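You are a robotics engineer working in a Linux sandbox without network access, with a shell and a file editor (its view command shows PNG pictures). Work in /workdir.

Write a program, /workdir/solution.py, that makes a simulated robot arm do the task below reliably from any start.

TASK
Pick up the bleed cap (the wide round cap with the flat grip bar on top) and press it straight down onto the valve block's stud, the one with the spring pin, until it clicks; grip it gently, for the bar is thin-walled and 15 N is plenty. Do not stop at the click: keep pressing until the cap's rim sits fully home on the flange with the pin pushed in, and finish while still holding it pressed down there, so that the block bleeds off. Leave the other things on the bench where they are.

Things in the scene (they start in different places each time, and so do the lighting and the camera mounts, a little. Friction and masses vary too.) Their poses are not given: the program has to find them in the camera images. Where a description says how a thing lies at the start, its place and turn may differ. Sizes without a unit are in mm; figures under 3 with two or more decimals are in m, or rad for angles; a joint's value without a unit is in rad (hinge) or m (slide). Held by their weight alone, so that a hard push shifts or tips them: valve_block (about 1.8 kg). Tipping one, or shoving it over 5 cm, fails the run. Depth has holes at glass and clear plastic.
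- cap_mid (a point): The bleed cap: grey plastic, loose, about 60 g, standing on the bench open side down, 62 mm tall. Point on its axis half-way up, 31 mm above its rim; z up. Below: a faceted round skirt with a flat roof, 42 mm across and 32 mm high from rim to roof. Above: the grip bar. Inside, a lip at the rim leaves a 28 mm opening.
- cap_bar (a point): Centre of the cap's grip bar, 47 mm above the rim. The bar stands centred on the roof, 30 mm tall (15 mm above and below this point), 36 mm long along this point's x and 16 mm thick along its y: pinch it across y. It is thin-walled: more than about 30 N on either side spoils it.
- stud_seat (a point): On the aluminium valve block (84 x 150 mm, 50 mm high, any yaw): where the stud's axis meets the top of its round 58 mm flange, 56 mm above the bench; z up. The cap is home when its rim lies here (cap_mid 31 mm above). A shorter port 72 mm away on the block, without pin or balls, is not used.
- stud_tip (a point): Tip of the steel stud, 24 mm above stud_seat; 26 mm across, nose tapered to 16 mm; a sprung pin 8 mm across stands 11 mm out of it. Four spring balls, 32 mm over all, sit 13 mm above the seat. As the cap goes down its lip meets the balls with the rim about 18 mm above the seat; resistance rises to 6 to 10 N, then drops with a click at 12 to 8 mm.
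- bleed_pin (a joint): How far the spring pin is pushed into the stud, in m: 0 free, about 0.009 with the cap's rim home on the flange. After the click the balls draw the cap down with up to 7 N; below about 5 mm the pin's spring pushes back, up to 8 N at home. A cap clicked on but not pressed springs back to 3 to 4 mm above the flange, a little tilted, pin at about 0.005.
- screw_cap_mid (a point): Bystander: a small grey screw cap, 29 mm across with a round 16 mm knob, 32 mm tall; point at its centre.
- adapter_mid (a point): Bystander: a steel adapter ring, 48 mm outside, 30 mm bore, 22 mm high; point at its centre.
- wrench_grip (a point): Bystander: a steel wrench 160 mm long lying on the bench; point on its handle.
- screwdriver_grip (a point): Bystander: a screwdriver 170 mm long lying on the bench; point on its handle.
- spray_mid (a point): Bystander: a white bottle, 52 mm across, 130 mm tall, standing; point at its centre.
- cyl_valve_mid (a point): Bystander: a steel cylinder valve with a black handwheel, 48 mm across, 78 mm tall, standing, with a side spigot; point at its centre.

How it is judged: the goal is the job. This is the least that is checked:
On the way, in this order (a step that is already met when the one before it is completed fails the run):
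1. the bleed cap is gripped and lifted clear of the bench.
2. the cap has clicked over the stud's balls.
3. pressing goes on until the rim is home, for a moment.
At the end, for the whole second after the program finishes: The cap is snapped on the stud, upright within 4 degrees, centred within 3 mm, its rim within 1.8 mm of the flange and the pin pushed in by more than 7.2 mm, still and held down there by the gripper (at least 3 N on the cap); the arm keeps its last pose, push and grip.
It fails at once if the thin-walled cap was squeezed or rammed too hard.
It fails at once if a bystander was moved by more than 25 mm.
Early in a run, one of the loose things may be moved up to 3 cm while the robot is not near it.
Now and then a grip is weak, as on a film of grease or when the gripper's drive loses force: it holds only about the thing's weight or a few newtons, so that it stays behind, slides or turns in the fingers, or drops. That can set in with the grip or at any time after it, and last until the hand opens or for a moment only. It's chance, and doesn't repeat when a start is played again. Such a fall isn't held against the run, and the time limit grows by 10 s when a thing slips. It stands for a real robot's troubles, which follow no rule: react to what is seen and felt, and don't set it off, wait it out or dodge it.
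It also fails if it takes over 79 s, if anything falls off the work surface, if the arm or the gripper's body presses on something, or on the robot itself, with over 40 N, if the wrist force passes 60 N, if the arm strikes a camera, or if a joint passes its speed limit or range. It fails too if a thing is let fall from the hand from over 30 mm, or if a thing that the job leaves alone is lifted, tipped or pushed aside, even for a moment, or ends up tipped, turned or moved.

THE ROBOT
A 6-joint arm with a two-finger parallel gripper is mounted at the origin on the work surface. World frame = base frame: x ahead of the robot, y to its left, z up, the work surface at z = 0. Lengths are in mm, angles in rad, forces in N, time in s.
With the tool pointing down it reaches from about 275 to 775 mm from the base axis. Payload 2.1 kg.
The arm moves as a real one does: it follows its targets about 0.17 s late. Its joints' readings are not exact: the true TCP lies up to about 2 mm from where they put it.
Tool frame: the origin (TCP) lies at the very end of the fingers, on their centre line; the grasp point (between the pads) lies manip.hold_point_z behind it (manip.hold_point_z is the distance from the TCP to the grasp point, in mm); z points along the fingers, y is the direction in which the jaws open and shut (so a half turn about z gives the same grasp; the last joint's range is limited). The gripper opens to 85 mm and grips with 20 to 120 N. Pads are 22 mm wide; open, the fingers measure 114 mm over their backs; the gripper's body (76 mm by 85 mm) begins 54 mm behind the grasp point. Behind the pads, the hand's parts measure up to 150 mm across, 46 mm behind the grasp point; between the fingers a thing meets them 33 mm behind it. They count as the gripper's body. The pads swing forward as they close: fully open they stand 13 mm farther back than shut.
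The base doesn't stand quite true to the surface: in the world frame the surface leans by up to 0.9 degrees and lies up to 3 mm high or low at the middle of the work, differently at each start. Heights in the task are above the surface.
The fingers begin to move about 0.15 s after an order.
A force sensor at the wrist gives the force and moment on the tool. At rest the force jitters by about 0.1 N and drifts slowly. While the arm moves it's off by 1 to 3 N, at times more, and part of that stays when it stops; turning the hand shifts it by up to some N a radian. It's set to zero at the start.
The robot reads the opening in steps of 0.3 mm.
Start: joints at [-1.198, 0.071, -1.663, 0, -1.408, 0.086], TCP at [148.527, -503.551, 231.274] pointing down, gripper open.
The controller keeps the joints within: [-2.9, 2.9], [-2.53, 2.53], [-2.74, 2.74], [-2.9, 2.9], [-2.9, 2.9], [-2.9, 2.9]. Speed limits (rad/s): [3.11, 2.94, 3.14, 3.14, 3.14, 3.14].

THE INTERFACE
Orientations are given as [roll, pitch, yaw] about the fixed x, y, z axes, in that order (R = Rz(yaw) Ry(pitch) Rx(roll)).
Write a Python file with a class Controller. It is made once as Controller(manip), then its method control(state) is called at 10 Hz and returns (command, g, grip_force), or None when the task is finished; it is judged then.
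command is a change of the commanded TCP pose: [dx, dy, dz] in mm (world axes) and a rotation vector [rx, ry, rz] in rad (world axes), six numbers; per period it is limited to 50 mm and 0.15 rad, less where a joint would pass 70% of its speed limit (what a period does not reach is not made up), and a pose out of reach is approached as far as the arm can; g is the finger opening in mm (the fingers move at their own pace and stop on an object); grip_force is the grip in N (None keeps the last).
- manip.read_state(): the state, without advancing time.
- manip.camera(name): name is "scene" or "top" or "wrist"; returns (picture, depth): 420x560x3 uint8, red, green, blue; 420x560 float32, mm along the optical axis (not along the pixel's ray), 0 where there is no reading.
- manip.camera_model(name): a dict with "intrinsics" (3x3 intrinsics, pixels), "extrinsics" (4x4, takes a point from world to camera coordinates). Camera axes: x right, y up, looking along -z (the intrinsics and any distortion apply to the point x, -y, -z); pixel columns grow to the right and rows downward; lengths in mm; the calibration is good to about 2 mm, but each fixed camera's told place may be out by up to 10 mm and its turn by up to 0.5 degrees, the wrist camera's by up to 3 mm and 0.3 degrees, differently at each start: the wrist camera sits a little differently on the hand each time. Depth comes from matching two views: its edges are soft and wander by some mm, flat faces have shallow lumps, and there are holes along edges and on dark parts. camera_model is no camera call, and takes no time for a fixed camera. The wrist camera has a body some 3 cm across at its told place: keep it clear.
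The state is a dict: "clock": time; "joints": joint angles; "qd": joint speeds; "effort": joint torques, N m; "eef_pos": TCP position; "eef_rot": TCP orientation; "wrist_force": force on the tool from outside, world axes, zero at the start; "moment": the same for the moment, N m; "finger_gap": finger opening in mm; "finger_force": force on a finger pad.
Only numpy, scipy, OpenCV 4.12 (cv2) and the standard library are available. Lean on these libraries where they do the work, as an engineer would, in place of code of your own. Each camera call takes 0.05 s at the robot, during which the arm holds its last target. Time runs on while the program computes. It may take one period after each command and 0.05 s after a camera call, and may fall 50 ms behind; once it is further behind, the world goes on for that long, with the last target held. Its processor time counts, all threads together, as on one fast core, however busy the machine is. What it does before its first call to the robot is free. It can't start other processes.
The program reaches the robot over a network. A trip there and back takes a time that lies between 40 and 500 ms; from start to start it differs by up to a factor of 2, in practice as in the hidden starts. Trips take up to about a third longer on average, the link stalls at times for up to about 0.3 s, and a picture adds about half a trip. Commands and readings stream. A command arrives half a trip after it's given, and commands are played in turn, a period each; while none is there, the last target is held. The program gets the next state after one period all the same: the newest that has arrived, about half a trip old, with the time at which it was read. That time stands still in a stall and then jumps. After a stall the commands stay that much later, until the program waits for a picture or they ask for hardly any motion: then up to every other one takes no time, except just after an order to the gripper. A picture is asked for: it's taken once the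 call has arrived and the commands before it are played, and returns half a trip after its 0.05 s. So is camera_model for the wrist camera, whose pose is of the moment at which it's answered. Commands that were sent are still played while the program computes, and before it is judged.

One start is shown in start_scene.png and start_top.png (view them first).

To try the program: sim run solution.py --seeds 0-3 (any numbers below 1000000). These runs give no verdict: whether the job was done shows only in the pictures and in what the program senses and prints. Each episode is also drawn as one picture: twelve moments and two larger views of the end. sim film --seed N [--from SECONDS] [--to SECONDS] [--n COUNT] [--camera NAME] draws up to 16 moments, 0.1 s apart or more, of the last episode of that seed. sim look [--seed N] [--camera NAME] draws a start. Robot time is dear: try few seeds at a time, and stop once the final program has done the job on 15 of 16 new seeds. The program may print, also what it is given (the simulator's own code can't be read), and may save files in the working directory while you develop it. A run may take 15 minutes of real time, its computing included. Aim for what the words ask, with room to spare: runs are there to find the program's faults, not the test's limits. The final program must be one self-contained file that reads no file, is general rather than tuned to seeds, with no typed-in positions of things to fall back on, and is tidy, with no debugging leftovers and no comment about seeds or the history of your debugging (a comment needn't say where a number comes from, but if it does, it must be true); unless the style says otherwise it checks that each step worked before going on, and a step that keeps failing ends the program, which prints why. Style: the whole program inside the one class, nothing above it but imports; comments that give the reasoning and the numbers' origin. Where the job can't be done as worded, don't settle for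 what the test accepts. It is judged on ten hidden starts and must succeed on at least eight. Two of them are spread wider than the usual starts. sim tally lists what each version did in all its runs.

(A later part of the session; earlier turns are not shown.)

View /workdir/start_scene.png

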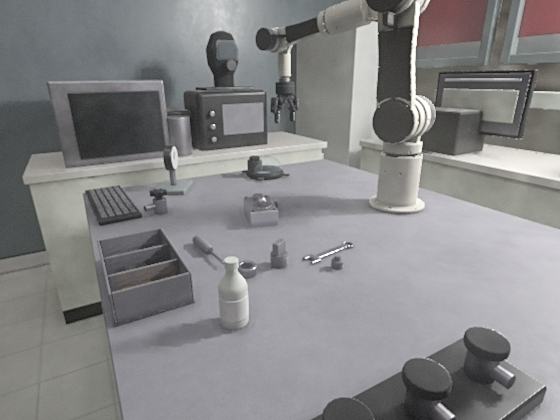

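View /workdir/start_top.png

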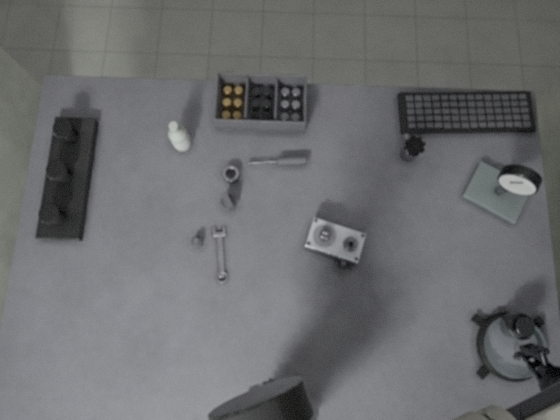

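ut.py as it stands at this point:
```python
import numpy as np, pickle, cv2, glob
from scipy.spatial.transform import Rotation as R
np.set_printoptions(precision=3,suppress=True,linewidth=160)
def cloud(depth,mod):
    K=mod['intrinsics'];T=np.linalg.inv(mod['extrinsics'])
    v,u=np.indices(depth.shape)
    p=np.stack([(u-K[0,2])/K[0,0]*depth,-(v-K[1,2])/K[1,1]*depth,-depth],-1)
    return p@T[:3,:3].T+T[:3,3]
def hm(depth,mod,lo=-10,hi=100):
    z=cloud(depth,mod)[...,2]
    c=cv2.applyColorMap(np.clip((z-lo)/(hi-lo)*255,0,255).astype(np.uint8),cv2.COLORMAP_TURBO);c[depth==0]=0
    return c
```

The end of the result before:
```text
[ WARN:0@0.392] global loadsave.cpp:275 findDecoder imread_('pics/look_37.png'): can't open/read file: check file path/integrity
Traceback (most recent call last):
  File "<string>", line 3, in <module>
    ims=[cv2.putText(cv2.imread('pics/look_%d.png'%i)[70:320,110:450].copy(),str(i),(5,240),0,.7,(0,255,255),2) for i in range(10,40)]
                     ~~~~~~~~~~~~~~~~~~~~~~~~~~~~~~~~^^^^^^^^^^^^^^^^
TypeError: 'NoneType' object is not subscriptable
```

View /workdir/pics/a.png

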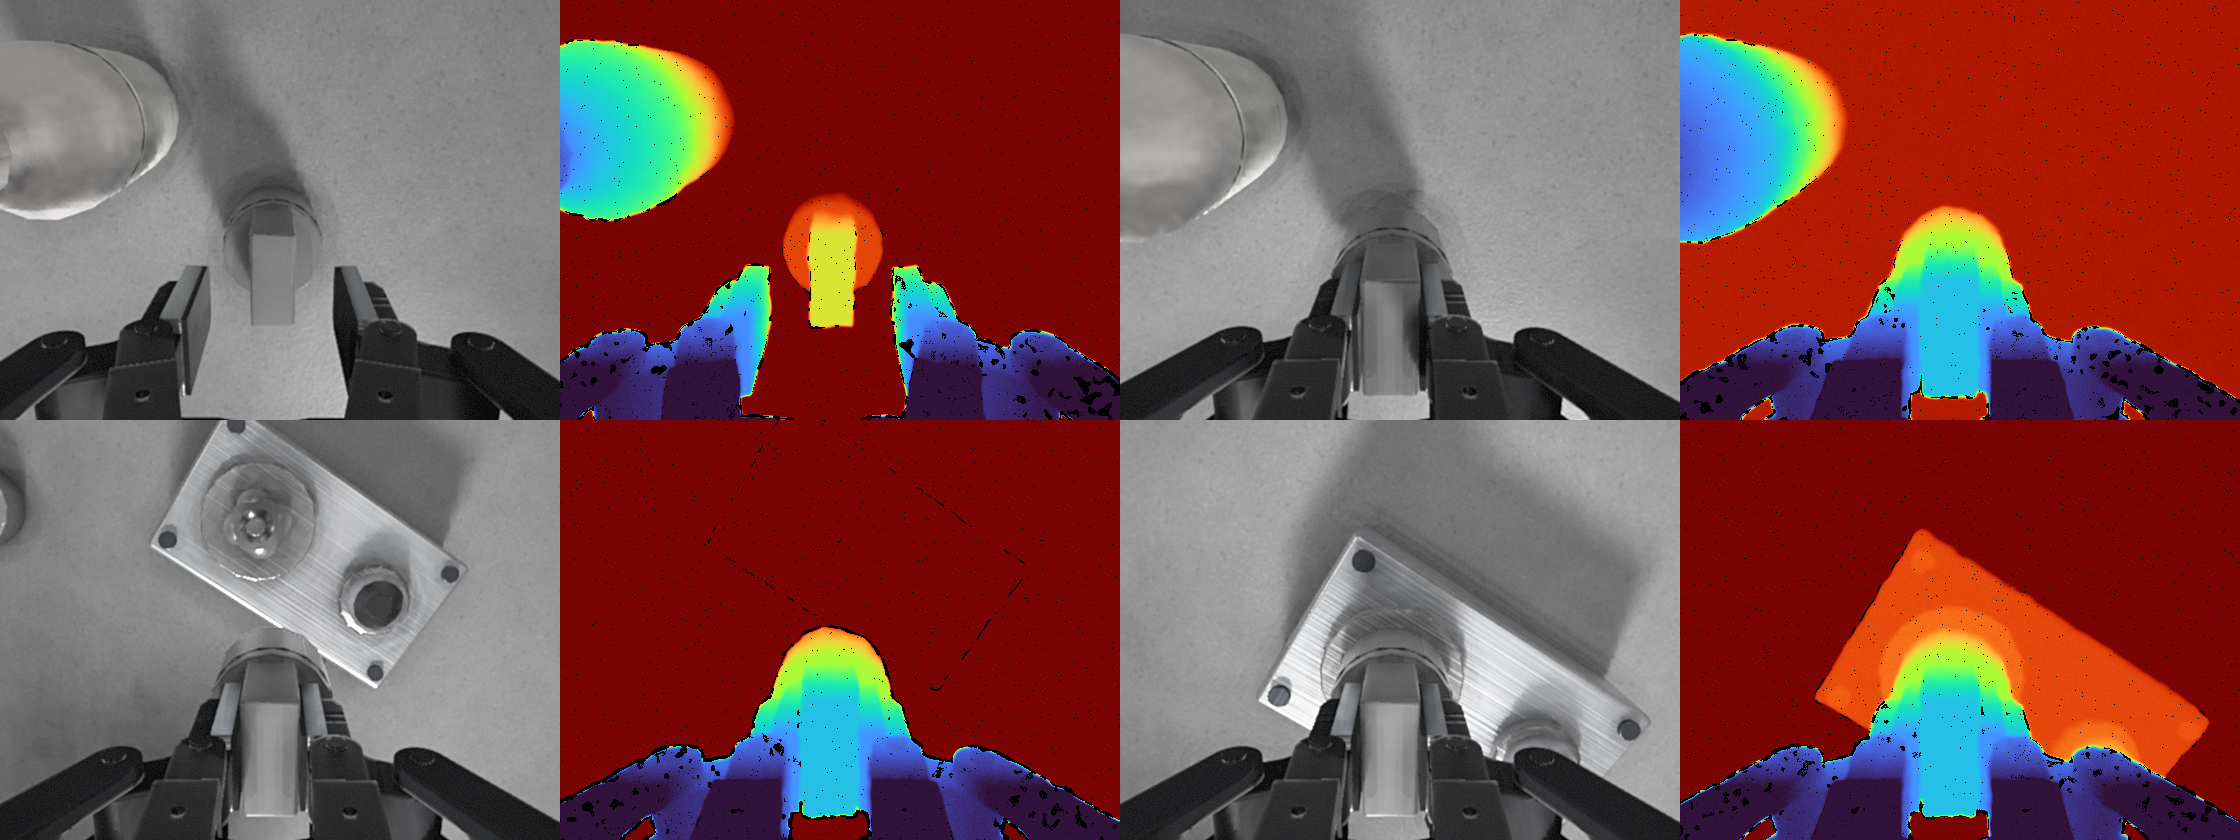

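```bash
cd /workdir; sim look --seed 37 --camera top; for s in $(seq 10 36) 38 39 40; do sim look --seed $s --camera top >/dev/null; done; python3 -c "
from ut import *
ims=[cv2.putText(cv2.imread('pics/look_%d.png'%i)[70:320,110:450].copy(),str(i),(5,240),0,.7,(0,255,255),2) for i in list(range(10,37))+[38,39,40]]
cv2.imwrite('pics/a.png',np.vstack([np.hstack(ims[i:i+6]) for i in range(0,30,6)]))"
```

View /workdir/pics/a.png

```text
picture: /workdir/pics/look_37.png
[ WARN:0@0.167] global loadsave.cpp:275 findDecoder imread_('pics/look_10.png'): can't open/read file: check file path/integrity
Traceback (most recent call last):
  File "<string>", line 3, in <module>
    ims=[cv2.putText(cv2.imread('pics/look_%d.png'%i)[70:320,110:450].copy(),str(i),(5,240),0,.7,(0,255,255),2) for i in list(range(10,37))+[38,39,40]]
                     ~~~~~~~~~~~~~~~~~~~~~~~~~~~~~~~~^^^^^^^^^^^^^^^^
TypeError: 'NoneType' object is not subscriptable
```

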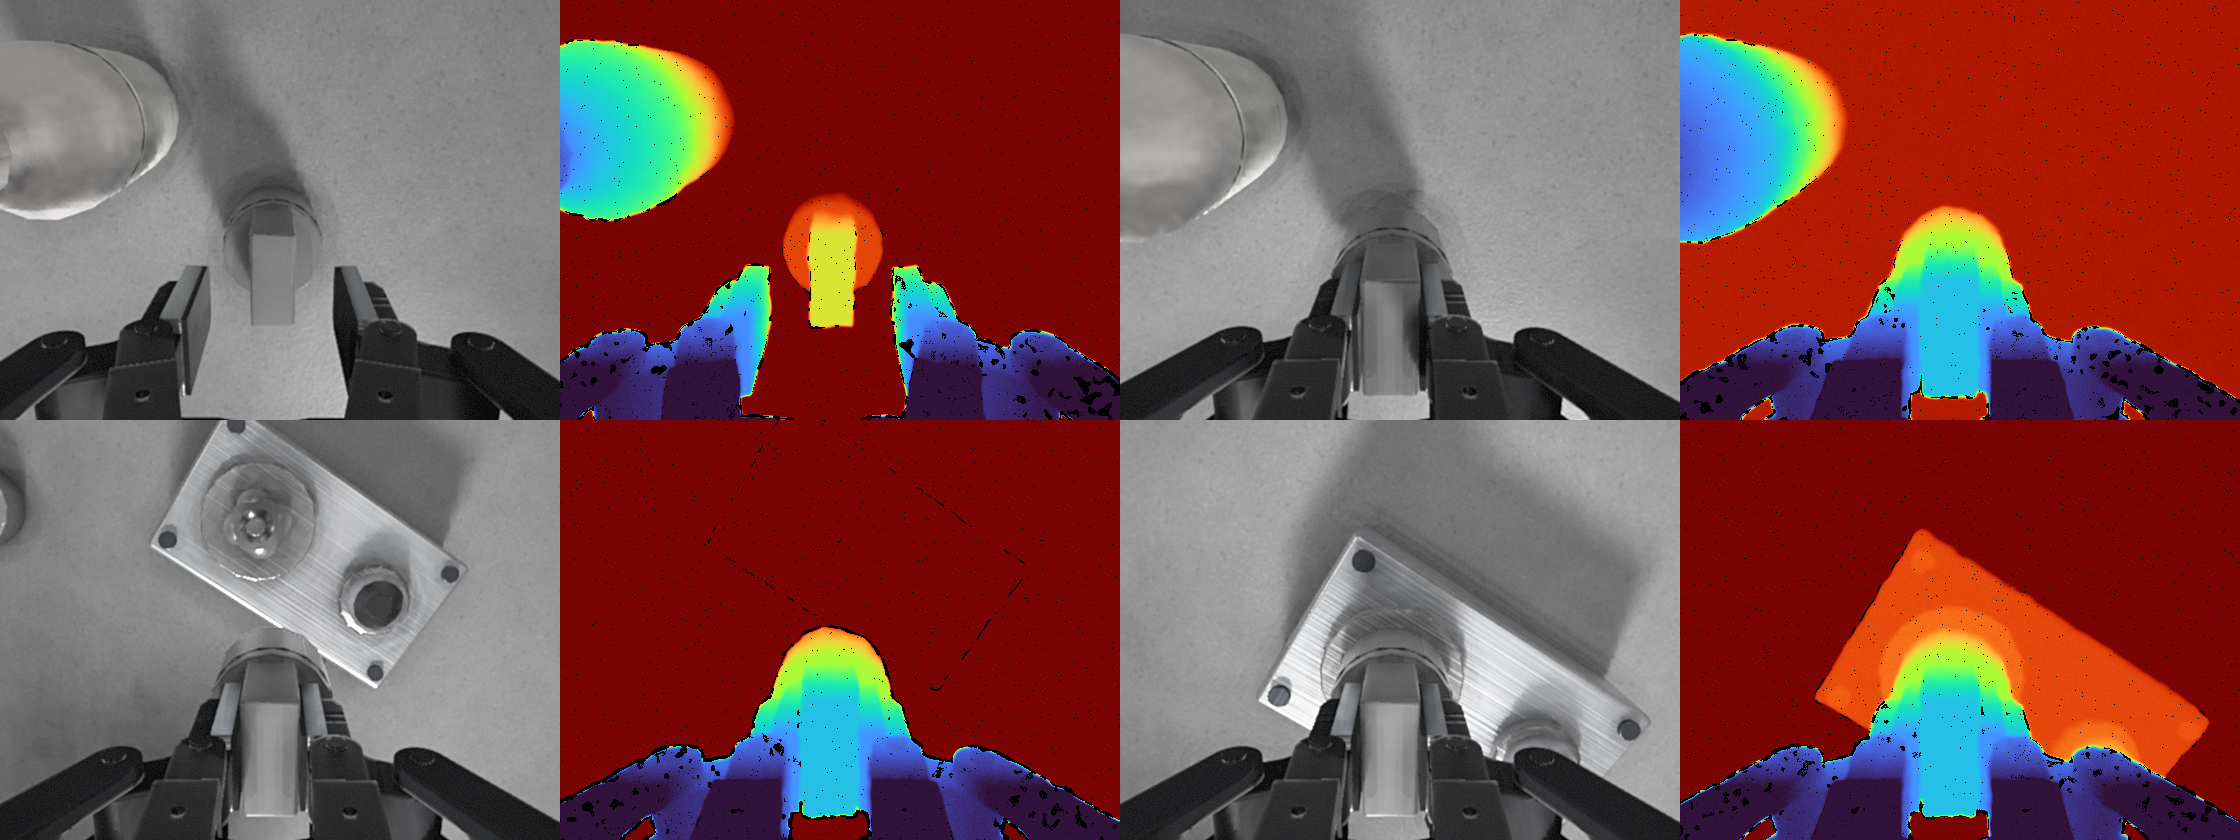

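```bash
cd /workdir; ls pics; sim look --seed 10 --camera top; ls pics
```

```text
a.png
film_2_2.png
film_3_2.png
look_37.png
look_38.png
look_39.png
look_40.png
look_41.png
look_42.png
look_43.png
look_44.png
look_45.png
look_46.png
look_47.png
look_48.png
look_49.png
look_50.png
look_51.png
look_52.png
look_53.png
look_54.png
look_55.png
look_56.png
look_57.png
look_58.png
look_59.png
look_60.png
look_61.png
look_62.png
look_63.png
look_64.png
look_65.png
look_66.png
look_67.png
picture: /workdir/pics/look_68.png
a.png
film_2_2.png
film_3_2.png
look_37.png
look_38.png
look_39.png
look_40.png
look_41.png
look_42.png
look_43.png
look_44.png
look_45.png
look_46.png
look_47.png
look_48.png
look_49.png
look_50.png
look_51.png
look_52.png
look_53.png
look_54.png
look_55.png
look_56.png
look_57.png
look_58.png
look_59.png
look_60.png
look_61.png
look_62.png
look_63.png
look_64.png
look_65.png
look_66.png
look_67.png
look_68.png
```

```bash
cd /workdir; python3 -c "
from ut import *
ims=[cv2.putText(cv2.imread('pics/look_%d.png'%(38+k))[70:320,110:450].copy(),str(i),(5,240),0,.7,(0,255,255),2) for k,i in enumerate(list(range(10,37))+[38,39,40])]
cv2.imwrite('pics/a.png',np.vstack([np.hstack(ims[i:i+6]) for i in range(0,30,6)]))"
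```

View /workdir/pics/a.png

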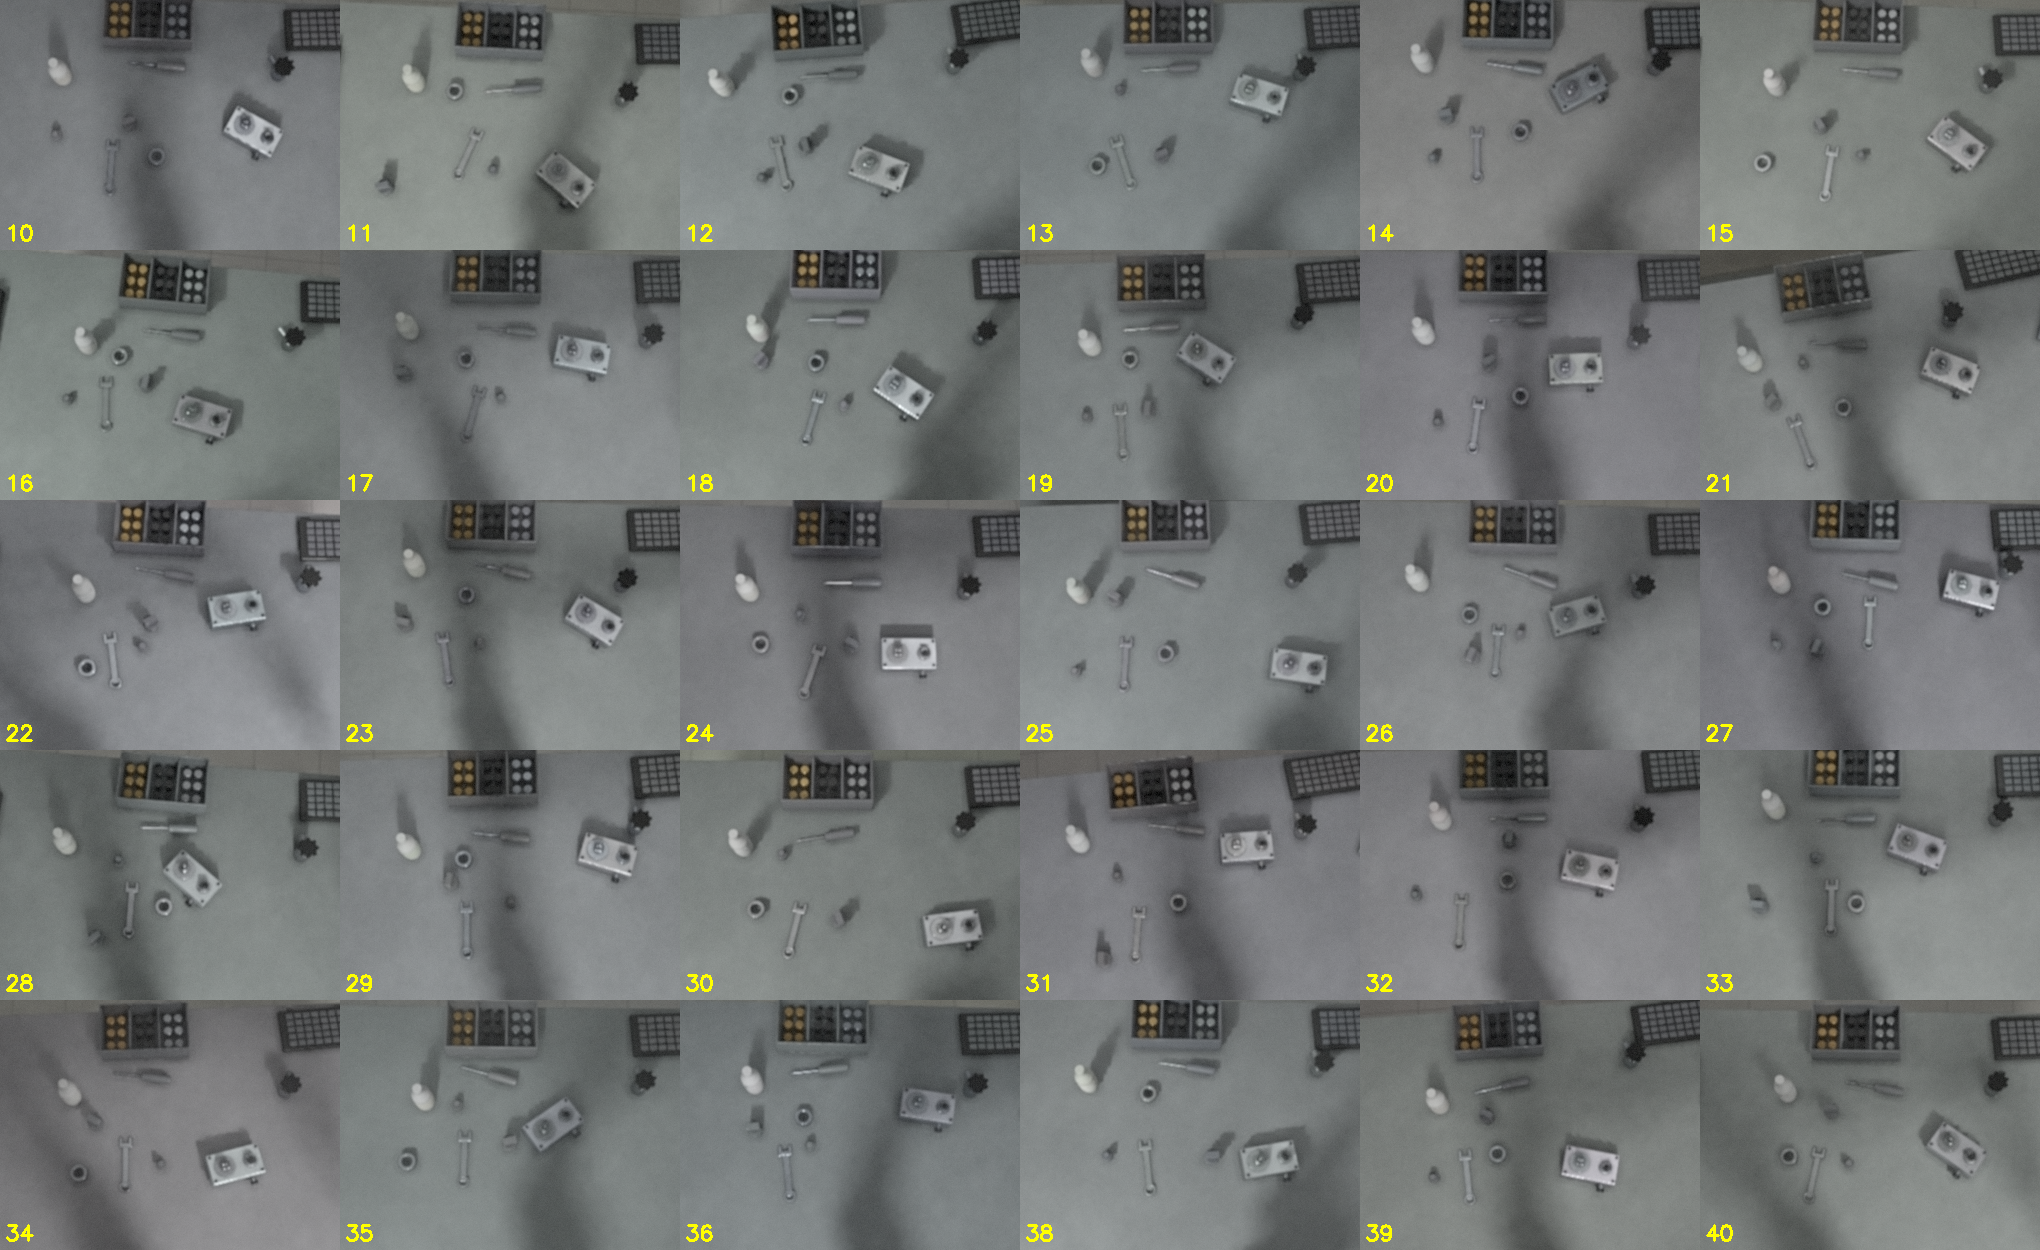

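```bash
cd /workdir; rm pics/look_*; cat > solution.py <<'E'
import cv2
import numpy as np
from scipy import ndimage
from scipy.optimize import least_squares
from scipy.spatial.transform import Rotation


class Controller:
    """Picks up the bleed cap, presses it home on the valve block's stud and holds it there.

    The top camera says roughly where cap and stud are. The wrist camera then measures both,
    and the cap again in the hand, so that its own mounting error drops out of the alignment.
    The fingertips rest on the cap's roof, so the push does not depend on the pads' friction.
    The job is written as a generator that yields one command per control period.
    Lengths are in mm, angles in rad, forces in N. A pose is a pair (Rotation, position).
    """

    # From the task's description. The cap's frame: origin at the rim's centre, x along the bar.
    CAP_HEIGHT, ROOF_HEIGHT, SKIRT_RADIUS = 62.0, 32.0, 21.0
    BAR_LENGTH, BAR_THICKNESS = 36.0, 16.0
    BLOCK_HEIGHT, SEAT_HEIGHT, PIN_HEIGHT, FLANGE_RADIUS = 50.0, 56.0, 91.0, 29.0
    PAD_HALF_WIDTH = 11.0

    # The gripper's lowest force setting is 20 N. The 15 N asked for is had by ordering an opening
    # just under the bar's thickness: measured, the pad force is about 14 N at 15.5 mm and changes
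    # by about 21 N per mm. The 20 N setting stays as a ceiling, well under the 30 N that spoil it.
    GRIP_CEILING, GRIP_FORCE, GRIP_OPENING, GRIP_STIFFNESS = 20.0, 15.0, 15.47, 21.0
    APPROACH_OPENING = 30.0     # 7 mm of play on each side of the bar, yet a slim hand

    HOLD_FORCE = 14.0           # the pin pushes back with up to 8 N, the sensor is off by up to 3 N
    PUSH_LIMIT = 20.0           # twice what the balls resist with
    TWIST_LIMIT = 2.7           # the last joint ends at 2.9
    SURVEY_HEIGHT = 220.0       # from here the wrist camera sees tall things within 100 mm
    ATTEMPTS = 4

    class Failure(Exception):
        """A step failed in a way that trying again will not mend."""

    class Retry(Exception):
        """The cap is out of the hand: it has to be found and gripped afresh."""

    def __init__(self, manip):
        self.manip = manip
        self.state = None
        self.opening = 85.0
        self.gripping = False
        self.grip_trimmed_at = 0.0
        self.plane = np.zeros(3)    # the bench: z = plane . (x, y, 1)
        self.seat = None            # the stud's seat, once the wrist camera has measured it
        self.job = self._job()

    def control(self, state):
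        self.state = state
        try:
            command = next(self.job)
        except StopIteration:
            return None
        except self.Failure as why:
            self._say(f"giving up: {why}")
            return None
        self._trim_grip()
        return command, self.opening, self.GRIP_CEILING

    def _say(self, text):
        print(f"{self.state['clock']:5.1f} s  {text}")

    # ------------------------------------------------------------------ the job

    def _job(self):
        self.rot, self.pos = self._tool()       # the commanded pose
        self.twist, self.lean = self._twist_of(self.rot, self.pos), 0.0
        self._calibrate_wrist_camera()
        cap_places, stud_place = self._survey()
        for _ in range(self.ATTEMPTS):
            try:
                cap, clutter = yield from self._search_cap(cap_places)
                cap = yield from self._grip(cap, clutter)
                if not self._on_stud(cap):
                    yield from self._lift(cap)
                    yield from self._carry(stud_place)
                yield from self._press()
                return
            except self.Retry as why:
                self._say(f"trying again: {why}")
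                cap_places = [self.last_held_at] + cap_places
                yield from self._withdraw()
        raise self.Failure(f"the cap was not pressed home in {self.ATTEMPTS} attempts")

    def _search_cap(self, places):
        """Looks down on each place in turn. Returns the cap's pose and the points around it."""
        for place in places[:4]:
            yield from self._move(self._above(place, self.SURVEY_HEIGHT), lean=0.0, speed=450.0)
            points = self._view()
            cap = self._find_cap(points, place, reach=160.0)
            if cap is not None:
                self._say(f"cap at {cap[1].round(1)}, {np.degrees(self._tilt(cap)):.1f} deg off upright")
                return cap, points
        raise self.Failure("the cap is nowhere to be seen")

    def _grip(self, cap, clutter):
        """Pinches the bar with the fingertips on the roof. Returns the pose the cap had."""
        self.last_held_at = cap[1]
        self.opening = self.APPROACH_OPENING
        twist, lean = self._plan_grip(cap, clutter)

        # Look again from just above the bar, with the hand already turned: this view is the more
        # exact one, and it shows whether the cap has been moved meanwhile.
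        hover = self._grip_point(cap, lean) + 55.0 * self._back(cap[1], twist, lean)
        yield from self._move(self._above(hover, 165.0), twist, lean, settle=False)
        yield from self._move(hover)
        seen = self._find_cap(self._view(), cap[1], reach=50.0)
        if seen is None or np.linalg.norm(seen[1] - cap[1]) > 8.0:
            raise self.Retry("the cap is not where it was")
        cap = seen
        twist = min(self._bar_twists(cap), key=lambda t: abs(t - twist))

        # The camera's height is known to some 3 mm only, so the last 5 mm are felt for, with the
        # fingers nearly shut because they swing forward as they close.
        start = self._grip_point(cap, lean) + 5.0 * self._up()
        yield from self._move(start + 45.0 * self._back(cap[1], twist, lean), twist, settle=False)
        yield from self._move(start, speed=120.0, settle=False)
        yield from self._set_opening(self.BAR_THICKNESS + 3.0)
        if not (yield from self._touch_down(12.0)):
            raise self.Retry("the fingertips did not meet the cap's roof")
        yield from self._set_opening(self.GRIP_OPENING)
        yield from self._wait(3)
        if abs(self.state["finger_gap"] - self.BAR_THICKNESS) > 1.5:
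            raise self.Retry("the fingers did not close on the bar")
        self.gripping = True
        self.grip_trimmed_at = self.state["clock"]
        self.held = self._in_tool(cap)
        self._say(f"gripped with {self.state['finger_force']:.1f} N")
        return cap

    def _lift(self, cap):
        """Lifts the cap a little, and puts it back if it does not come along properly."""
        expected = self.held
        yield from self._move(self.pos + 14.0 * self._up(), speed=60.0)
        yield from self._check_held()
        slid, turned = self._difference(expected, self.held)
        if slid > 3.0 or turned > np.radians(5.0):
            yield from self._set_down(cap[1])
            raise self.Retry(f"the cap slid {slid:.0f} mm and turned {np.degrees(turned):.0f} deg")

    def _carry(self, stud_place):
        """Brings the cap beside the stud, measures both in one picture and centres the cap."""
        clear = self.PIN_HEIGHT + 14.0
        # The cap stops 45 mm short, as seen from the camera, so as not to hide the stud.
        place = stud_place if self.seat is None else self.seat
        twist = float(np.clip(self.twist, -2.4, 2.4))
        yaw = self._azimuth(place) + twist
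        beside = place - 45.0 * np.array([np.cos(yaw), np.sin(yaw), 0.0])
        height = max(clear, self._tallest_between(self._cap()[1], beside) + 20.0)
        yield from self._move_cap(self._above(self._cap()[1], height), settle=False)
        yield from self._move_cap(self._above(beside, height), twist)
        for _ in range(3):
            yield from self._check_held()
            self.seat = self._find_seat(self._view(self.picture))
            if self.seat is not None:
                break
            height += 35.0
            yield from self._move_cap(self._above(beside, height))
        else:
            raise self.Failure("the stud is not to be seen")
        self._say(f"seat at {self.seat.round(1)}")
        yield from self._move_cap(self.seat + (clear - self.SEAT_HEIGHT) * self._up(), settle=False)
        # 27 mm above the seat the pin is inside the cap and the stud's tip still 3 mm below it.
        yield from self._move_cap(self.seat + 27.0 * self._up(), speed=80.0)

    def _press(self):
        """Pushes the cap over the balls and home, and checks by camera that it is."""
        for _ in range(2):
            yield from self._check_held()
            height = (self._cap()[1] - self.seat) @ self._up()
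            yield from self._move_cap(self.seat + height * self._up(), speed=20.0)
            if _ == 0:
                zero = yield from self._mean_force()
            force = yield from self._push(zero)
            gap, offset, tilt = yield from self._inspect()
            self._say(f"rim {gap:.1f} mm above the flange, {offset:.1f} mm off centre, "
                      f"{np.degrees(tilt):.1f} deg off upright, pressed with {force:.1f} N")
            if gap < 1.0 and offset < 2.5 and tilt < np.radians(3.0) and force > self.HOLD_FORCE - 3.0:
                self._say("the cap is home and held down")
                return
        yield from self._move(self._tool()[1] + 1.0 * self._up())
        raise self.Retry("the cap did not go home")

    def _push(self, zero):
        """Goes down the stud's axis until the cap rests under the holding force, or is stuck."""
        up, track = self._up(), []
        for _ in range(200):
            force = self.state["wrist_force"] - zero
            push = force @ up
            height = (self._cap(measured=True)[1] - self.seat) @ up
            track.append((height, push))
            recent = np.array(track[-8:])
            at_rest = len(track) > 8 and np.ptp(recent[:, 0]) < 0.08
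            if height > 3.5:
                if at_rest and push > self.PUSH_LIMIT - 2.0:
                    break
                step = np.clip(0.05 * (self.PUSH_LIMIT - push), -0.3, 0.45)
            else:
                if at_rest and abs(recent[-4:, 1].mean() - self.HOLD_FORCE) < 1.2:
                    break
                # The arm yields about 1 mm per 12 N and answers some 0.4 s late; at this gain
                # the force settles with little overshoot.
                step = np.clip(0.012 * (self.HOLD_FORCE - push), -0.3, 0.2)
            # The target never leads the arm by more than 2 mm, so however late the readings are,
            # an unforeseen stop is not rammed.
            step = min(step, max(0.0, 2.0 - (self.state["eef_pos"] - self.pos) @ up))
            # Give way sideways, so that the stud centres the cap; under 1 N is sensor error.
            side = force - push * up
            give = 0.008 * side * max(0.0, 1.0 - 1.0 / max(np.linalg.norm(side), 1e-6))
            yield self._step(self.pos - step * up + give)
        return (yield from self._mean_force()) @ up - zero @ up

    def _inspect(self):
        """The rim's height above the flange, the cap's distance from the stud's axis, its tilt."""
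        yield from self._check_held()
        cap = self._cap(measured=True)
        points = self._view(self.picture)
        # The block's top shows in the same picture as the cap, so the arm's errors drop out.
        up = self._up()
        level = (points - self.seat) @ up + self.SEAT_HEIGHT - self.BLOCK_HEIGHT
        radius = self._distance(points, self.seat)
        top = level[(np.abs(level) < 3.0) & (radius > self.FLANGE_RADIUS + 3.0) & (radius < 45.0)]
        shift = cap[1] - self.seat
        gap = shift @ up - (np.median(top) if len(top) else 0.0)
        return gap, np.linalg.norm(np.cross(shift, up)), self._tilt(cap)

    def _check_held(self):
        """Measures the cap in the hand; raises Retry if it is gone."""
        for _ in range(2):
            held = self._find_held_cap(self._take_picture())
            if held is not None:
                self.held = held
                return
        # Before the hand is ever opened, make sure by touch that it is empty.
        self.gripping = False
        yield from self._set_opening(5.0)
        if self.state["finger_gap"] < 10.0:
            raise self.Retry("the cap has dropped out of the hand")
        raise self.Failure("something is in the hand, but the camera cannot make out the cap")

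    def _set_down(self, place):
        """Stands the held cap upright on a place and lets go."""
        yield from self._move_cap(place + 4.0 * self._up(), speed=80.0)
        yield from self._touch_down(5.0)
        self.gripping = False
        yield from self._set_opening(self.state["finger_gap"] + 14.0)

    def _withdraw(self):
        """Opens the hand, which holds nothing up any more, and backs it out to looking height."""
        self.gripping = False
        yield from self._set_opening(max(self.opening, self.APPROACH_OPENING))
        yield from self._move(self.pos + 45.0 * self._back(self.pos, self.twist, self.lean), settle=False)
        yield from self._move(self._above(self.pos, self.SURVEY_HEIGHT), settle=False)

    def _on_stud(self, cap):
        return (self.seat is not None and self._distance(cap[1], self.seat) < 6.0
                and cap[1][2] - self.seat[2] < 22.0)

    # ------------------------------------------------------------------ choosing a grip

    def _bar_twists(self, cap):
        """The two twists, half a turn apart, that put the jaws across the bar; smaller first."""
        twist = self._twist_of(cap[0], cap[1])
        return sorted([twist, twist - np.copysign(np.pi, twist)], key=abs)

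    def _grip_point(self, cap, lean):
        """Where the TCP is when the fingertips touch the roof (with a corner, if they lean)."""
        return cap[1] + cap[0].apply([0.0, 0.0, self.ROOF_HEIGHT + self.PAD_HALF_WIDTH * abs(np.sin(lean))])

    def _plan_grip(self, cap, points):
        """Twist and lean for the hand: upright if there is room, else leaning along the bar."""
        clutter = points[(self._height(points) > 15.0) & (self._distance(points, cap[1]) < 200.0)
                         & (self._distance(points, cap[1]) > self.SKIRT_RADIUS + 8.0)]
        options = []
        for lean in (0.0, 0.2, -0.2, 0.4, -0.4):
            for twist in self._bar_twists(cap):
                if abs(twist) < self.TWIST_LIMIT:
                    hand = (self._orientation(cap[1], twist, lean), self._grip_point(cap, lean))
                    room = self._room(hand, self.APPROACH_OPENING, clutter)
                    if room > 7.0:
                        return twist, lean
                    options.append((room, twist, lean))
        room, twist, lean = max(options)
        if room < 1.0:
            raise self.Failure("there is no room for the hand around the cap")
        return twist, lean

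    def _room(self, hand, opening, clutter):
        """Least distance between some points and the hand, as it comes in along its own axis."""
        local = hand[0].inv().apply(clutter - hand[1])
        half = opening / 2.0
        # Boxes that reach back from a front face: centre x, half width in x and y, front z.
        # Fingers, knuckles, the links' two outer steps, body, camera: from the stated sizes and
        # from what the wrist camera sees of the fingers, rounded up.
        boxes = [(0.0, 12.0, half + 15.0, 0.0), (0.0, 20.0, half + 33.0, -33.0),
                 (0.0, 14.0, max(58.0, half + 38.0), -50.0), (0.0, 14.0, max(67.0, half + 38.0), -72.0),
                 (0.0, 38.0, 43.0, -72.0), (self.eye[0], 20.0, 20.0, self.eye[2] + 20.0)]
        room = np.inf
        for x, half_x, half_y, front in boxes:
            outside = np.c_[np.abs(local[:, 0] - x) - half_x, np.abs(local[:, 1]) - half_y, local[:, 2] - front]
            room = min(room, np.linalg.norm(np.maximum(outside, 0.0), axis=1).min(initial=np.inf))
        return room

    def _tallest_between(self, start, end):
        """Height of the tallest thing that the survey saw near the way between two places."""
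        way = [self._on_arc(start, end, share) for share in np.linspace(0.0, 1.0, 20)]
        near = np.min([self._distance(self.clutter, place) for place in way], axis=0) < 85.0
        return self._height(self.clutter[near]).max(initial=0.0)

    # ------------------------------------------------------------------ moving

    def _orientation(self, pos, twist, lean):
        """The hand square to the bench, twisted from the arm's plane, leaning about its jaw axis."""
        level = Rotation.from_rotvec(np.cross([0.0, 0.0, 1.0], self._up()))
        return level * Rotation.from_euler("xyz", [np.pi, lean, self._azimuth(pos) + twist])

    def _back(self, pos, twist, lean):
        return self._orientation(pos, twist, lean).apply([0.0, 0.0, -1.0])

    def _twist_of(self, rot, pos):
        return self._wrap(self._azimuth(rot.apply([1.0, 0.0, 0.0])) - self._azimuth(pos))

    def _on_arc(self, start, end, share):
        """A point on the way that swings about the base, which keeps it within the arm's reach."""
        a, b = (np.array([np.hypot(p[0], p[1]), self._azimuth(p), p[2]]) for p in (start, end))
        radius, azimuth, z = a + share * (b - a)
        return np.array([radius * np.cos(azimuth), radius * np.sin(azimuth), z])

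    def _step(self, pos, rot=None):
        """The command that takes the commanded pose to a new one."""
        rot = self.rot if rot is None else rot
        command = np.r_[pos - self.pos, (rot * self.rot.inv()).as_rotvec()]
        self.pos, self.rot = pos, rot
        return command

    def _wait(self, periods):
        for _ in range(periods):
            yield np.zeros(6)

    def _move(self, pos, twist=None, lean=None, speed=300.0, settle=True):
        """A smooth move, peaking at `speed` mm/s and 1.2 rad/s: within what a period may do."""
        start, angles = self.pos, np.array([self.twist, self.lean])
        turn = np.array([self.twist if twist is None else twist,
                         self.lean if lean is None else lean]) - angles
        swing = np.linalg.norm(turn) + abs(self._azimuth(pos) - self._azimuth(start))
        seconds = 1.5 * max(np.linalg.norm(pos - start) / speed, swing / 1.2)
        had_grip = self.gripping and self.state["finger_force"] > 5.0
        for u in np.linspace(0.0, 1.0, max(3, int(np.ceil(10.0 * seconds))) + 1)[1:]:
            share = u * u * (3.0 - 2.0 * u)
            self.twist, self.lean = angles + share * turn
            here = self._on_arc(start, pos, share)
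            yield self._step(here, self._orientation(here, self.twist, self.lean))
            if self.gripping and self.state["finger_force"] > 5.0:
                self.last_held_at = self.state["eef_pos"]
            elif had_grip:
                # The pads have lost their load: stop and see whether the cap is still there.
                yield from self._settle()
                yield from self._check_held()
                yield from self._move(pos, *(angles + turn), speed, settle)
                return
        if settle:
            yield from self._settle()

    def _move_cap(self, place, twist=None, speed=220.0, settle=True):
        """Moves the held cap's rim to a place, upright."""
        axis = self.held[0].apply([0.0, 0.0, 1.0])
        lean = -np.arctan2(axis[0], -axis[2])
        if abs(lean) < np.radians(1.5):     # no more than the measurement's own error
            lean = 0.0
        twist = self.twist if twist is None else twist
        pos = place
        for _ in range(3):                  # the orientation depends a little on the position
            pos = place - self._orientation(pos, twist, lean).apply(self.held[1])
        yield from self._move(pos, twist, lean, speed, settle)

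    def _settle(self):
        """Waits until the arm has come to rest at its target."""
        for _ in range(30):
            yield np.zeros(6)
            miss = np.linalg.norm(self.state["eef_pos"] - self.pos)
            if miss < 2.0 and np.abs(self.state["qd"]).max() < 0.008:
                return
        if miss > 5.0:
            raise self.Failure(f"the arm stopped {miss:.0f} mm short of its target")

    def _mean_force(self):
        readings = []
        for _ in range(3):
            yield np.zeros(6)
            readings.append(self.state["wrist_force"])
        return np.mean(readings, axis=0)

    def _touch_down(self, travel):
        """Goes down until something resists with 3 N, then unloads it. False if nothing did."""
        zero, up, start = (yield from self._mean_force()), self._up(), self.pos
        for _ in range(80):
            if (self.state["wrist_force"] - zero) @ up > 3.0:
                yield self._step(self.pos + ((self.state["eef_pos"] - self.pos) @ up + 0.2) * up)
                return True
            if (start - self.state["eef_pos"]) @ up > travel:
                break
            lead = (self.state["eef_pos"] - self.pos) @ up      # 1.3 mm of lead is about 15 N
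            yield self._step(self.pos - np.clip(1.3 - lead, 0.0, 0.35) * up)
        return False

    def _set_opening(self, opening):
        """Orders an opening and waits until the fingers are there or have stopped on something."""
        self.opening, gaps = opening, []
        for _ in range(25):
            yield np.zeros(6)
            gaps.append(self.state["finger_gap"])
            if abs(gaps[-1] - opening) < 0.7 or (len(gaps) > 12 and np.ptp(gaps[-5:]) < 0.4):
                return

    def _trim_grip(self):
        """Keeps the pad force near its goal, correcting no faster than the fingers answer."""
        error = self.state["finger_force"] - self.GRIP_FORCE
        if self.gripping and abs(error) > 2.5 and self.state["clock"] > self.grip_trimmed_at + 1.0:
            self.grip_trimmed_at = self.state["clock"]
            self.opening = float(np.clip(self.opening + 0.7 * error / self.GRIP_STIFFNESS,
                                         self.GRIP_OPENING - 0.4, self.GRIP_OPENING + 0.15))

    # ------------------------------------------------------------------ seeing

    @staticmethod
    def _back_project(depth, intrinsics):
        """Camera-frame points of a depth image, and which of them lie on a real surface."""
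        depth = cv2.medianBlur(depth, 3)
        rows, cols = np.indices(depth.shape, dtype=np.float32)
        (fx, _, cx), (_, fy, cy), _ = intrinsics
        points = np.dstack([(cols - cx) / fx * depth, (cy - rows) / fy * depth, -depth])
        # Soft edges smear points along the ray. They show as a slope of over 5 in 1.
        spread = cv2.morphologyEx(depth, cv2.MORPH_GRADIENT, np.ones((3, 3), np.uint8))
        return points, (depth > 0) & (spread < 10.0 * depth / fx)

    def _calibrate_wrist_camera(self):
        """Finds the camera on the hand: as told, then shifted so that the pads are where they are."""
        model = self.manip.camera_model("wrist")
        to_world = np.linalg.inv(model["extrinsics"])
        self.intrinsics = model["intrinsics"]
        self.eye_rot, self.eye = self._in_tool((Rotation.from_matrix(to_world[:3, :3]), to_world[:3, 3]))
        points, valid = self._take_picture()
        x, y, z = points[valid].T
        half = self.state["finger_gap"] / 2.0
        # The open pads reach from 13 to 50 mm behind the TCP. Their inner faces give the shift
        # in y, their edges nearest the camera that in x.
        pads = (z > -42.0) & (z < -22.0) & (np.abs(x) < 20.0) & (np.abs(np.abs(y) - half) < 12.0)
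        left, right = pads & (y < 0), pads & (y > 0)
        if min(left.sum(), right.sum()) < 100:
            raise self.Failure("the wrist camera does not see the fingers")
        self.eye = self.eye - [np.percentile(x[pads], 90) - self.PAD_HALF_WIDTH,
                               (np.percentile(y[left], 80) + np.percentile(y[right], 20)) / 2.0, 0.0]

    def _take_picture(self):
        """A wrist depth picture as points in the tool frame. The arm must be at rest."""
        points, valid = self._back_project(self.manip.camera("wrist")[1], self.intrinsics)
        self.state = self.manip.read_state()
        self.picture = points @ self.eye_rot.as_matrix().T + self.eye, valid
        return self.picture

    def _view(self, picture=None):
        """World points of a wrist picture, without the hand. Also updates the bench's plane."""
        local, valid = self._take_picture() if picture is None else picture
        x, y, z = np.moveaxis(local, 2, 0)
        hand = (z < 6.0) & (np.abs(x) < 28.0) & (np.abs(y) < 80.0)
        if self.gripping:
            hand |= np.linalg.norm(local - self.held[1], axis=2) < 30.0
        hand = cv2.dilate((hand & valid).astype(np.uint8), np.ones((9, 9), np.uint8)) > 0
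        rot, pos = self._tool()
        points = rot.apply(local[valid & ~hand]) + pos
        self._fit_bench(points[::20])
        return points

    def _fit_bench(self, points):
        """Refits the plane, if enough of the bench is in view."""
        for band in (20.0, 8.0, 3.0, 2.0):
            bench = points[np.abs(self._height(points)) < band]
            if len(bench) < 1500:
                return
            self.plane = np.linalg.lstsq(np.c_[bench[:, :2], np.ones(len(bench))], bench[:, 2], rcond=None)[0]

    def _peaks(self, points, cell):
        """Local summits, 30 mm high or more: for each, the mean of its top 3 mm of points."""
        points = points[self._height(points) > 30.0]
        if not len(points):
            return []
        cells = ((points[:, :2] - points[:, :2].min(axis=0)) / cell).astype(int)
        grid = np.full(cells.max(axis=0) + 1, -np.inf)
        np.maximum.at(grid, tuple(cells.T), points[:, 2])
        summit = ndimage.maximum_filter(grid, size=int(40.0 / cell) | 1)[tuple(cells.T)]
        peaks = []
        for peak in points[points[:, 2] == summit]:
            near = points[(self._distance(points, peak) < 40.0) & (np.abs(points[:, 2] - peak[2]) < 3.0)]
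            peaks.append(np.r_[near[:, :2].mean(axis=0), peak[2]])
        return peaks

    def _survey(self):
        """From the top camera: likely places of the cap, best first, and the stud's place."""
        model = self.manip.camera_model("top")
        local, valid = self._back_project(self.manip.camera("top")[1], model["intrinsics"])
        to_world = np.linalg.inv(model["extrinsics"])
        points = local[valid] @ to_world[:3, :3].T + to_world[:3, 3]
        radius = np.hypot(points[:, 0], points[:, 1])
        points = points[(radius > 250.0) & (radius < 830.0) & (points[:, 0] > 0.0) & (points[:, 2] < 160.0)]
        self._fit_bench(points[::4])
        heights = self._height(points)
        self.clutter = points[heights > 25.0]
        caps, studs = [], []
        for peak in self._peaks(points, cell=4.0):
            top, radius = self._height(peak), self._distance(points, peak)
            inner, ring = heights[radius < 20.0], heights[(radius > 30.0) & (radius < 38.0)]
            if not len(inner) or not len(ring):
                continue
            # Both are told by their top, their middle and what surrounds them: the bench or the
            # block. At this range the blur takes the thin pin off the stud.
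            caps.append((abs(top - self.CAP_HEIGHT) + 0.3 * abs(inner.mean() - 48.0)
                         + 0.5 * abs(np.percentile(ring, 85)), tuple(peak)))
            studs.append((0.5 * abs(top - 84.0) + np.abs(ring - self.BLOCK_HEIGHT).mean(), tuple(peak)))
        caps = [np.array(place) for misfit, place in sorted(caps) if misfit < 30.0]
        if not caps or min(studs)[0] > 15.0:
            raise self.Failure("the top camera does not show both the cap and the block")
        return caps, np.array(min(studs)[1])

    def _cap_surface_distance(self, local):
        """Signed distance of points in the cap's frame from its skirt and bar."""
        x, y, z = local.T
        bar_half = (self.CAP_HEIGHT - self.ROOF_HEIGHT) / 2.0
        skirt = np.c_[np.hypot(x, y) - self.SKIRT_RADIUS, np.abs(z - self.ROOF_HEIGHT / 2) - self.ROOF_HEIGHT / 2]
        bar = np.c_[np.abs(x) - self.BAR_LENGTH / 2, np.abs(y) - self.BAR_THICKNESS / 2,
                    np.abs(z - self.ROOF_HEIGHT - bar_half) - bar_half]
        return np.minimum(*(np.linalg.norm(np.maximum(part, 0.0), axis=1) + np.minimum(part.max(axis=1), 0.0)
                            for part in (skirt, bar)))

    def _fit_cap(self, points, guess, free=(0, 1, 2, 3, 4, 5)):
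        """Fits the cap's shape to points. `free` picks among its own three turns and three shifts.

        Returns the pose, the share of the nearby points that lie on the shape, and the areas
        (mm2, seen along z) over which bar and skirt were matched.
        """
        middle = np.array([0.0, 0.0, self.ROOF_HEIGHT])
        local = guess[0].inv().apply(points - guess[1]) - middle
        sample = local[::len(local) // 900 + 1]

        def unpack(values):
            change = np.zeros(6)
            change[list(free)] = values
            return Rotation.from_rotvec(change[:3] / 25.0), change[3:]      # turns as mm at the edge

        def in_cap(values, some):
            turn, shift = unpack(values)
            return (some - shift) @ turn.as_matrix() + middle

        values = np.zeros(len(free))
        for loss, scale in (("soft_l1", 2.0), ("cauchy", 0.6)):
            values = least_squares(lambda v: self._cap_surface_distance(in_cap(v, sample)), values,
                                   loss=loss, f_scale=scale, max_nfev=15, ftol=1e-4).x
        turn, shift = unpack(values)
        pose = guess[0] * turn, guess[1] + guess[0].apply(middle + shift - turn.apply(middle))
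        fitted = in_cap(values, local)
        distance = self._cap_surface_distance(fitted)
        on, on_bar = np.abs(distance) < 1.5, fitted[:, 2] > self.ROOF_HEIGHT + 3.0
        cells = np.floor(points[:, :2] / 2.0) @ [1.0, 1e4]
        return (pose, on.sum() / max(1, (distance < 8.0).sum()),
                4.0 * len(np.unique(cells[on & on_bar])), 4.0 * len(np.unique(cells[on & ~on_bar])))

    def _find_cap(self, points, place, reach):
        """The pose of the cap nearest a place, or None."""
        peaks = [peak for peak in self._peaks(points, cell=2.0) if self._distance(peak, place) < reach]
        for peak in sorted(peaks, key=lambda peak: self._distance(peak, place)):
            near = points[(self._distance(points, peak) < 30.0) & (points[:, 2] > peak[2] - 45.0)]
            top = near[near[:, 2] > peak[2] - 8.0]
            if len(top) < 50 or self._height(peak) < self.CAP_HEIGHT - 6.0:
                continue
            along = np.linalg.eigh(np.cov(top[:, :2].T))[1][:, 1]
            guess = (Rotation.from_euler("z", self._azimuth(along)),
                     top.mean(axis=0) - [0.0, 0.0, self.CAP_HEIGHT])
            pose, share, bar, skirt = self._fit_cap(near, guess)
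            if share > 0.8 and bar > 400.0 and skirt > 300.0:
                return pose
        return None

    def _find_held_cap(self, picture):
        """The cap's pose in the tool frame, or None. Between flat pads it can only slide and pitch."""
        points = picture[0][picture[1]]
        x, y, z = points.T
        # The camera sees the bar between the fingers, and the skirt in front of them.
        between = np.abs(y) < self.BAR_THICKNESS / 2 - 2.5
        in_front = (np.abs(y) < self.SKIRT_RADIUS) & (z > 4.0)
        points = points[(between | in_front) & (np.abs(x) < 50.0) & (z > -45.0) & (z < 62.0)]
        rot, pos = self.held
        along = rot.apply([0.0, 0.0, 1.0])
        square = Rotation.from_euler("xyz", [np.pi, -np.arctan2(along[0], -along[2]), 0.0])
        for slid, pitch in ((0.0, 0.0), (12.0, 0.0), (24.0, 0.0), (12.0, 0.4), (12.0, -0.4)):
            turn = Rotation.from_euler("y", pitch)
            guess = turn * square, turn.apply([pos[0], 0.0, pos[2]]) + [0.0, 0.0, slid]
            local = guess[0].inv().apply(points - guess[1])
            near = points[(self._cap_surface_distance(local) < 10.0) & (local[:, 2] > 6.0)]
            if len(near) > 500:
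                pose, share, bar, _ = self._fit_cap(near, guess, free=(1, 3, 4, 5))
                if share > 0.8 and bar > 250.0:
                    return pose
        return None

    def _find_seat(self, points):
        """The stud's seat, from the flange's edge and the pin's top, or None."""
        up, heights = self._up(), self._height(points)
        for peak in self._peaks(points, cell=2.0):
            if abs(self._height(peak) - self.PIN_HEIGHT) > 5.0:
                continue
            pin = peak - (self.PIN_HEIGHT - self.SEAT_HEIGHT) * up
            radius = self._distance(points, pin)
            ring = (radius > 20.0) & (radius < 26.0)
            flange = ring & (np.abs(heights - self.SEAT_HEIGHT) < 2.5)
            if flange.sum() < max(200, 0.8 * ring.sum()):
                continue
            level = np.median(heights[flange])
            # The edge is where the blurred 6 mm step is half way down.
            edge = points[(np.abs(radius - self.FLANGE_RADIUS) < 4.0) & (np.abs(heights - level + 3.0) < 1.2)]
            if len(edge) < 40:
                continue
            centre = least_squares(lambda c: self._distance(edge, c) - self.FLANGE_RADIUS, pin[:2],
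                                   loss="soft_l1", f_scale=0.5).x
            if self._distance(pin, centre) < 3.0:
                return self._above((centre + pin[:2]) / 2.0, level)
        return None

    # ------------------------------------------------------------------ geometry

    def _tool(self):
        return Rotation.from_euler("xyz", self.state["eef_rot"]), np.array(self.state["eef_pos"])

    def _in_tool(self, pose):
        rot, pos = self._tool()
        return rot.inv() * pose[0], rot.inv().apply(pose[1] - pos)

    def _cap(self, measured=False):
        """The held cap's pose in the world, by the arm's target or by its readings."""
        rot, pos = self._tool() if measured else (self.rot, self.pos)
        return rot * self.held[0], pos + rot.apply(self.held[1])

    def _up(self):
        normal = np.array([-self.plane[0], -self.plane[1], 1.0])
        return normal / np.linalg.norm(normal)

    def _height(self, points):
        return points[..., 2] - points[..., :2] @ self.plane[:2] - self.plane[2]

    def _above(self, place, height):
        return np.array([place[0], place[1], self.plane @ [place[0], place[1], 1.0] + height])

    def _tilt(self, cap):
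        return np.arccos(np.clip(cap[0].apply([0.0, 0.0, 1.0]) @ self._up(), -1.0, 1.0))

    @staticmethod
    def _difference(a, b):
        """How far the cap's rim has shifted and its axis has turned between two poses."""
        cosine = a[0].apply([0.0, 0.0, 1.0]) @ b[0].apply([0.0, 0.0, 1.0])
        return np.linalg.norm(a[1] - b[1]), np.arccos(np.clip(cosine, -1.0, 1.0))

    @staticmethod
    def _distance(points, place):
        """Horizontal distance."""
        return np.hypot(points[..., 0] - place[0], points[..., 1] - place[1])

    @staticmethod
    def _azimuth(vector):
        return np.arctan2(vector[1], vector[0])

    @staticmethod
    def _wrap(angle):
        return (angle + np.pi) % (2.0 * np.pi) - np.pi
E
cat > off.py <<'E'
from ut import *
import time
from solution import Controller as C
d,log=pickle.load(open(glob.glob('data/q_*')[0],'rb'))
s0=pickle.load(open(glob.glob('data/start*')[0],'rb'))
class M:
    def set(s,e): s.e=e
    def camera(s,n): return s.e[1],s.e[2]
    def camera_model(s,n): return s.e[3]
    def read_state(s): return s.e[4]
m=M();c=C(m)
m.set(('t',*s0['top'],s0['st']));c.state=s0['st'];print(c._survey())
m.set(('t',*s0['wrist'],s0['st']));c._calibrate_wrist_camera();print(c.eye)
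m.set(d[0]);print(c._survey())
p,_=pickle.load(open(glob.glob('data/p_*')[0],'rb'))
for e in p[2:6]:
    m.set(e);c.state=e[4];c._calibrate_wrist_camera();t=time.process_time();print(c.eye,c._find_seat(c._view()),time.process_time()-t)
of=c._fit_cap
def fit(*a,**k):
    r=of(*a,**k);print('    fit',r[0][1],r[0][0].as_euler('xyz',degrees=True),r[1:]);return r
c._fit_cap=fit
for e in p[6:8]+d[2:4]:
    m.set(e);t=time.process_time();cap=c._find_cap(c._view(),[650,270],160);print(e[0],time.process_time()-t)
c.held=(R.from_euler('x',np.pi),np.array([0,0,33.]));c.gripping=True
for e in d[4:]:
    m.set(e);t=time.process_time();h=c._find_held_cap(c._take_picture());print(e[0],time.process_time()-t)
    if e[0]=='heldb':print(c._find_seat(c._view(c.picture)))
E
OMP_NUM_THREADS=1 python3 off.py
```

```text
([array([596.342, 117.081,  68.966]), array([ 683.519, -355.232,   83.001]), array([795.527, 199.024,  70.331]), array([794.671, -36.722,  72.601]), array([ 545.234, -269.08 ,   66.241])], array([ 598.694, -212.038,   87.4  ]))
[  67.106    1.832 -142.856]
([array([656.338, 274.996,  69.93 ]), array([ 726.505, -299.653,   85.429]), array([ 489.223, -211.614,   64.972]), array([799.06 , 108.449,  71.786])], array([ 528.448, -157.997,   87.761]))
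[  67.772    2.535 -142.828] [ 529.084 -133.611   52.742] 0.02359410899999992
[  67.588    2.545 -142.833] [ 529.079 -133.75    52.799] 0.02232948899999998
[  67.696    2.516 -142.826] [ 530.219 -133.355   53.023] 0.019292387999999994
[  67.691    2.482 -142.821] [ 529.05  -132.802   52.91 ] 0.01875781700000001
    fit [644.994 271.084   1.169] [ -0.13   -0.292 164.191] (np.float64(0.9904870624048706), 580.0, 592.0)
c180 0.04091520599999998
    fit [645.141 271.99    1.261] [ -0.268  -0.26  159.15 ] (np.float64(0.9976723887110852), 576.0, 640.0)
c145 0.046443157999999984
    fit [644.835 270.044   1.136] [ -0.194  -0.282 160.802] (np.float64(0.9904357066950054), 556.0, 636.0)
c170 0.040937866000000045
    fit [645.75  270.798   1.295] [ -0.333  -0.199 159.54 ] (np.float64(0.998928475756764), 608.0, 720.0)
pre 0.042647365999999964
    fit [-1.994 -0.309 33.364] [180.     -0.366   0.   ] (np.float64(1.0), 452.0, 140.0)
held 0.025250100000000053
    fit [-1.948 -0.522 33.293] [180.     -0.296   0.   ] (np.float64(1.0), 452.0, 120.0)
heldb 0.023914579000000047
[ 528.958 -134.049   52.74 ]
    fit [-1.915 -0.484 33.318] [180.     -0.331   0.   ] (np.float64(1.0), 448.0, 136.0)
over 0.022346749
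    fit [-1.96  -0.373 33.256] [180.     -0.304   0.   ] (np.float64(1.0), 436.0, 128.0)
home 0.023185558999999967
```

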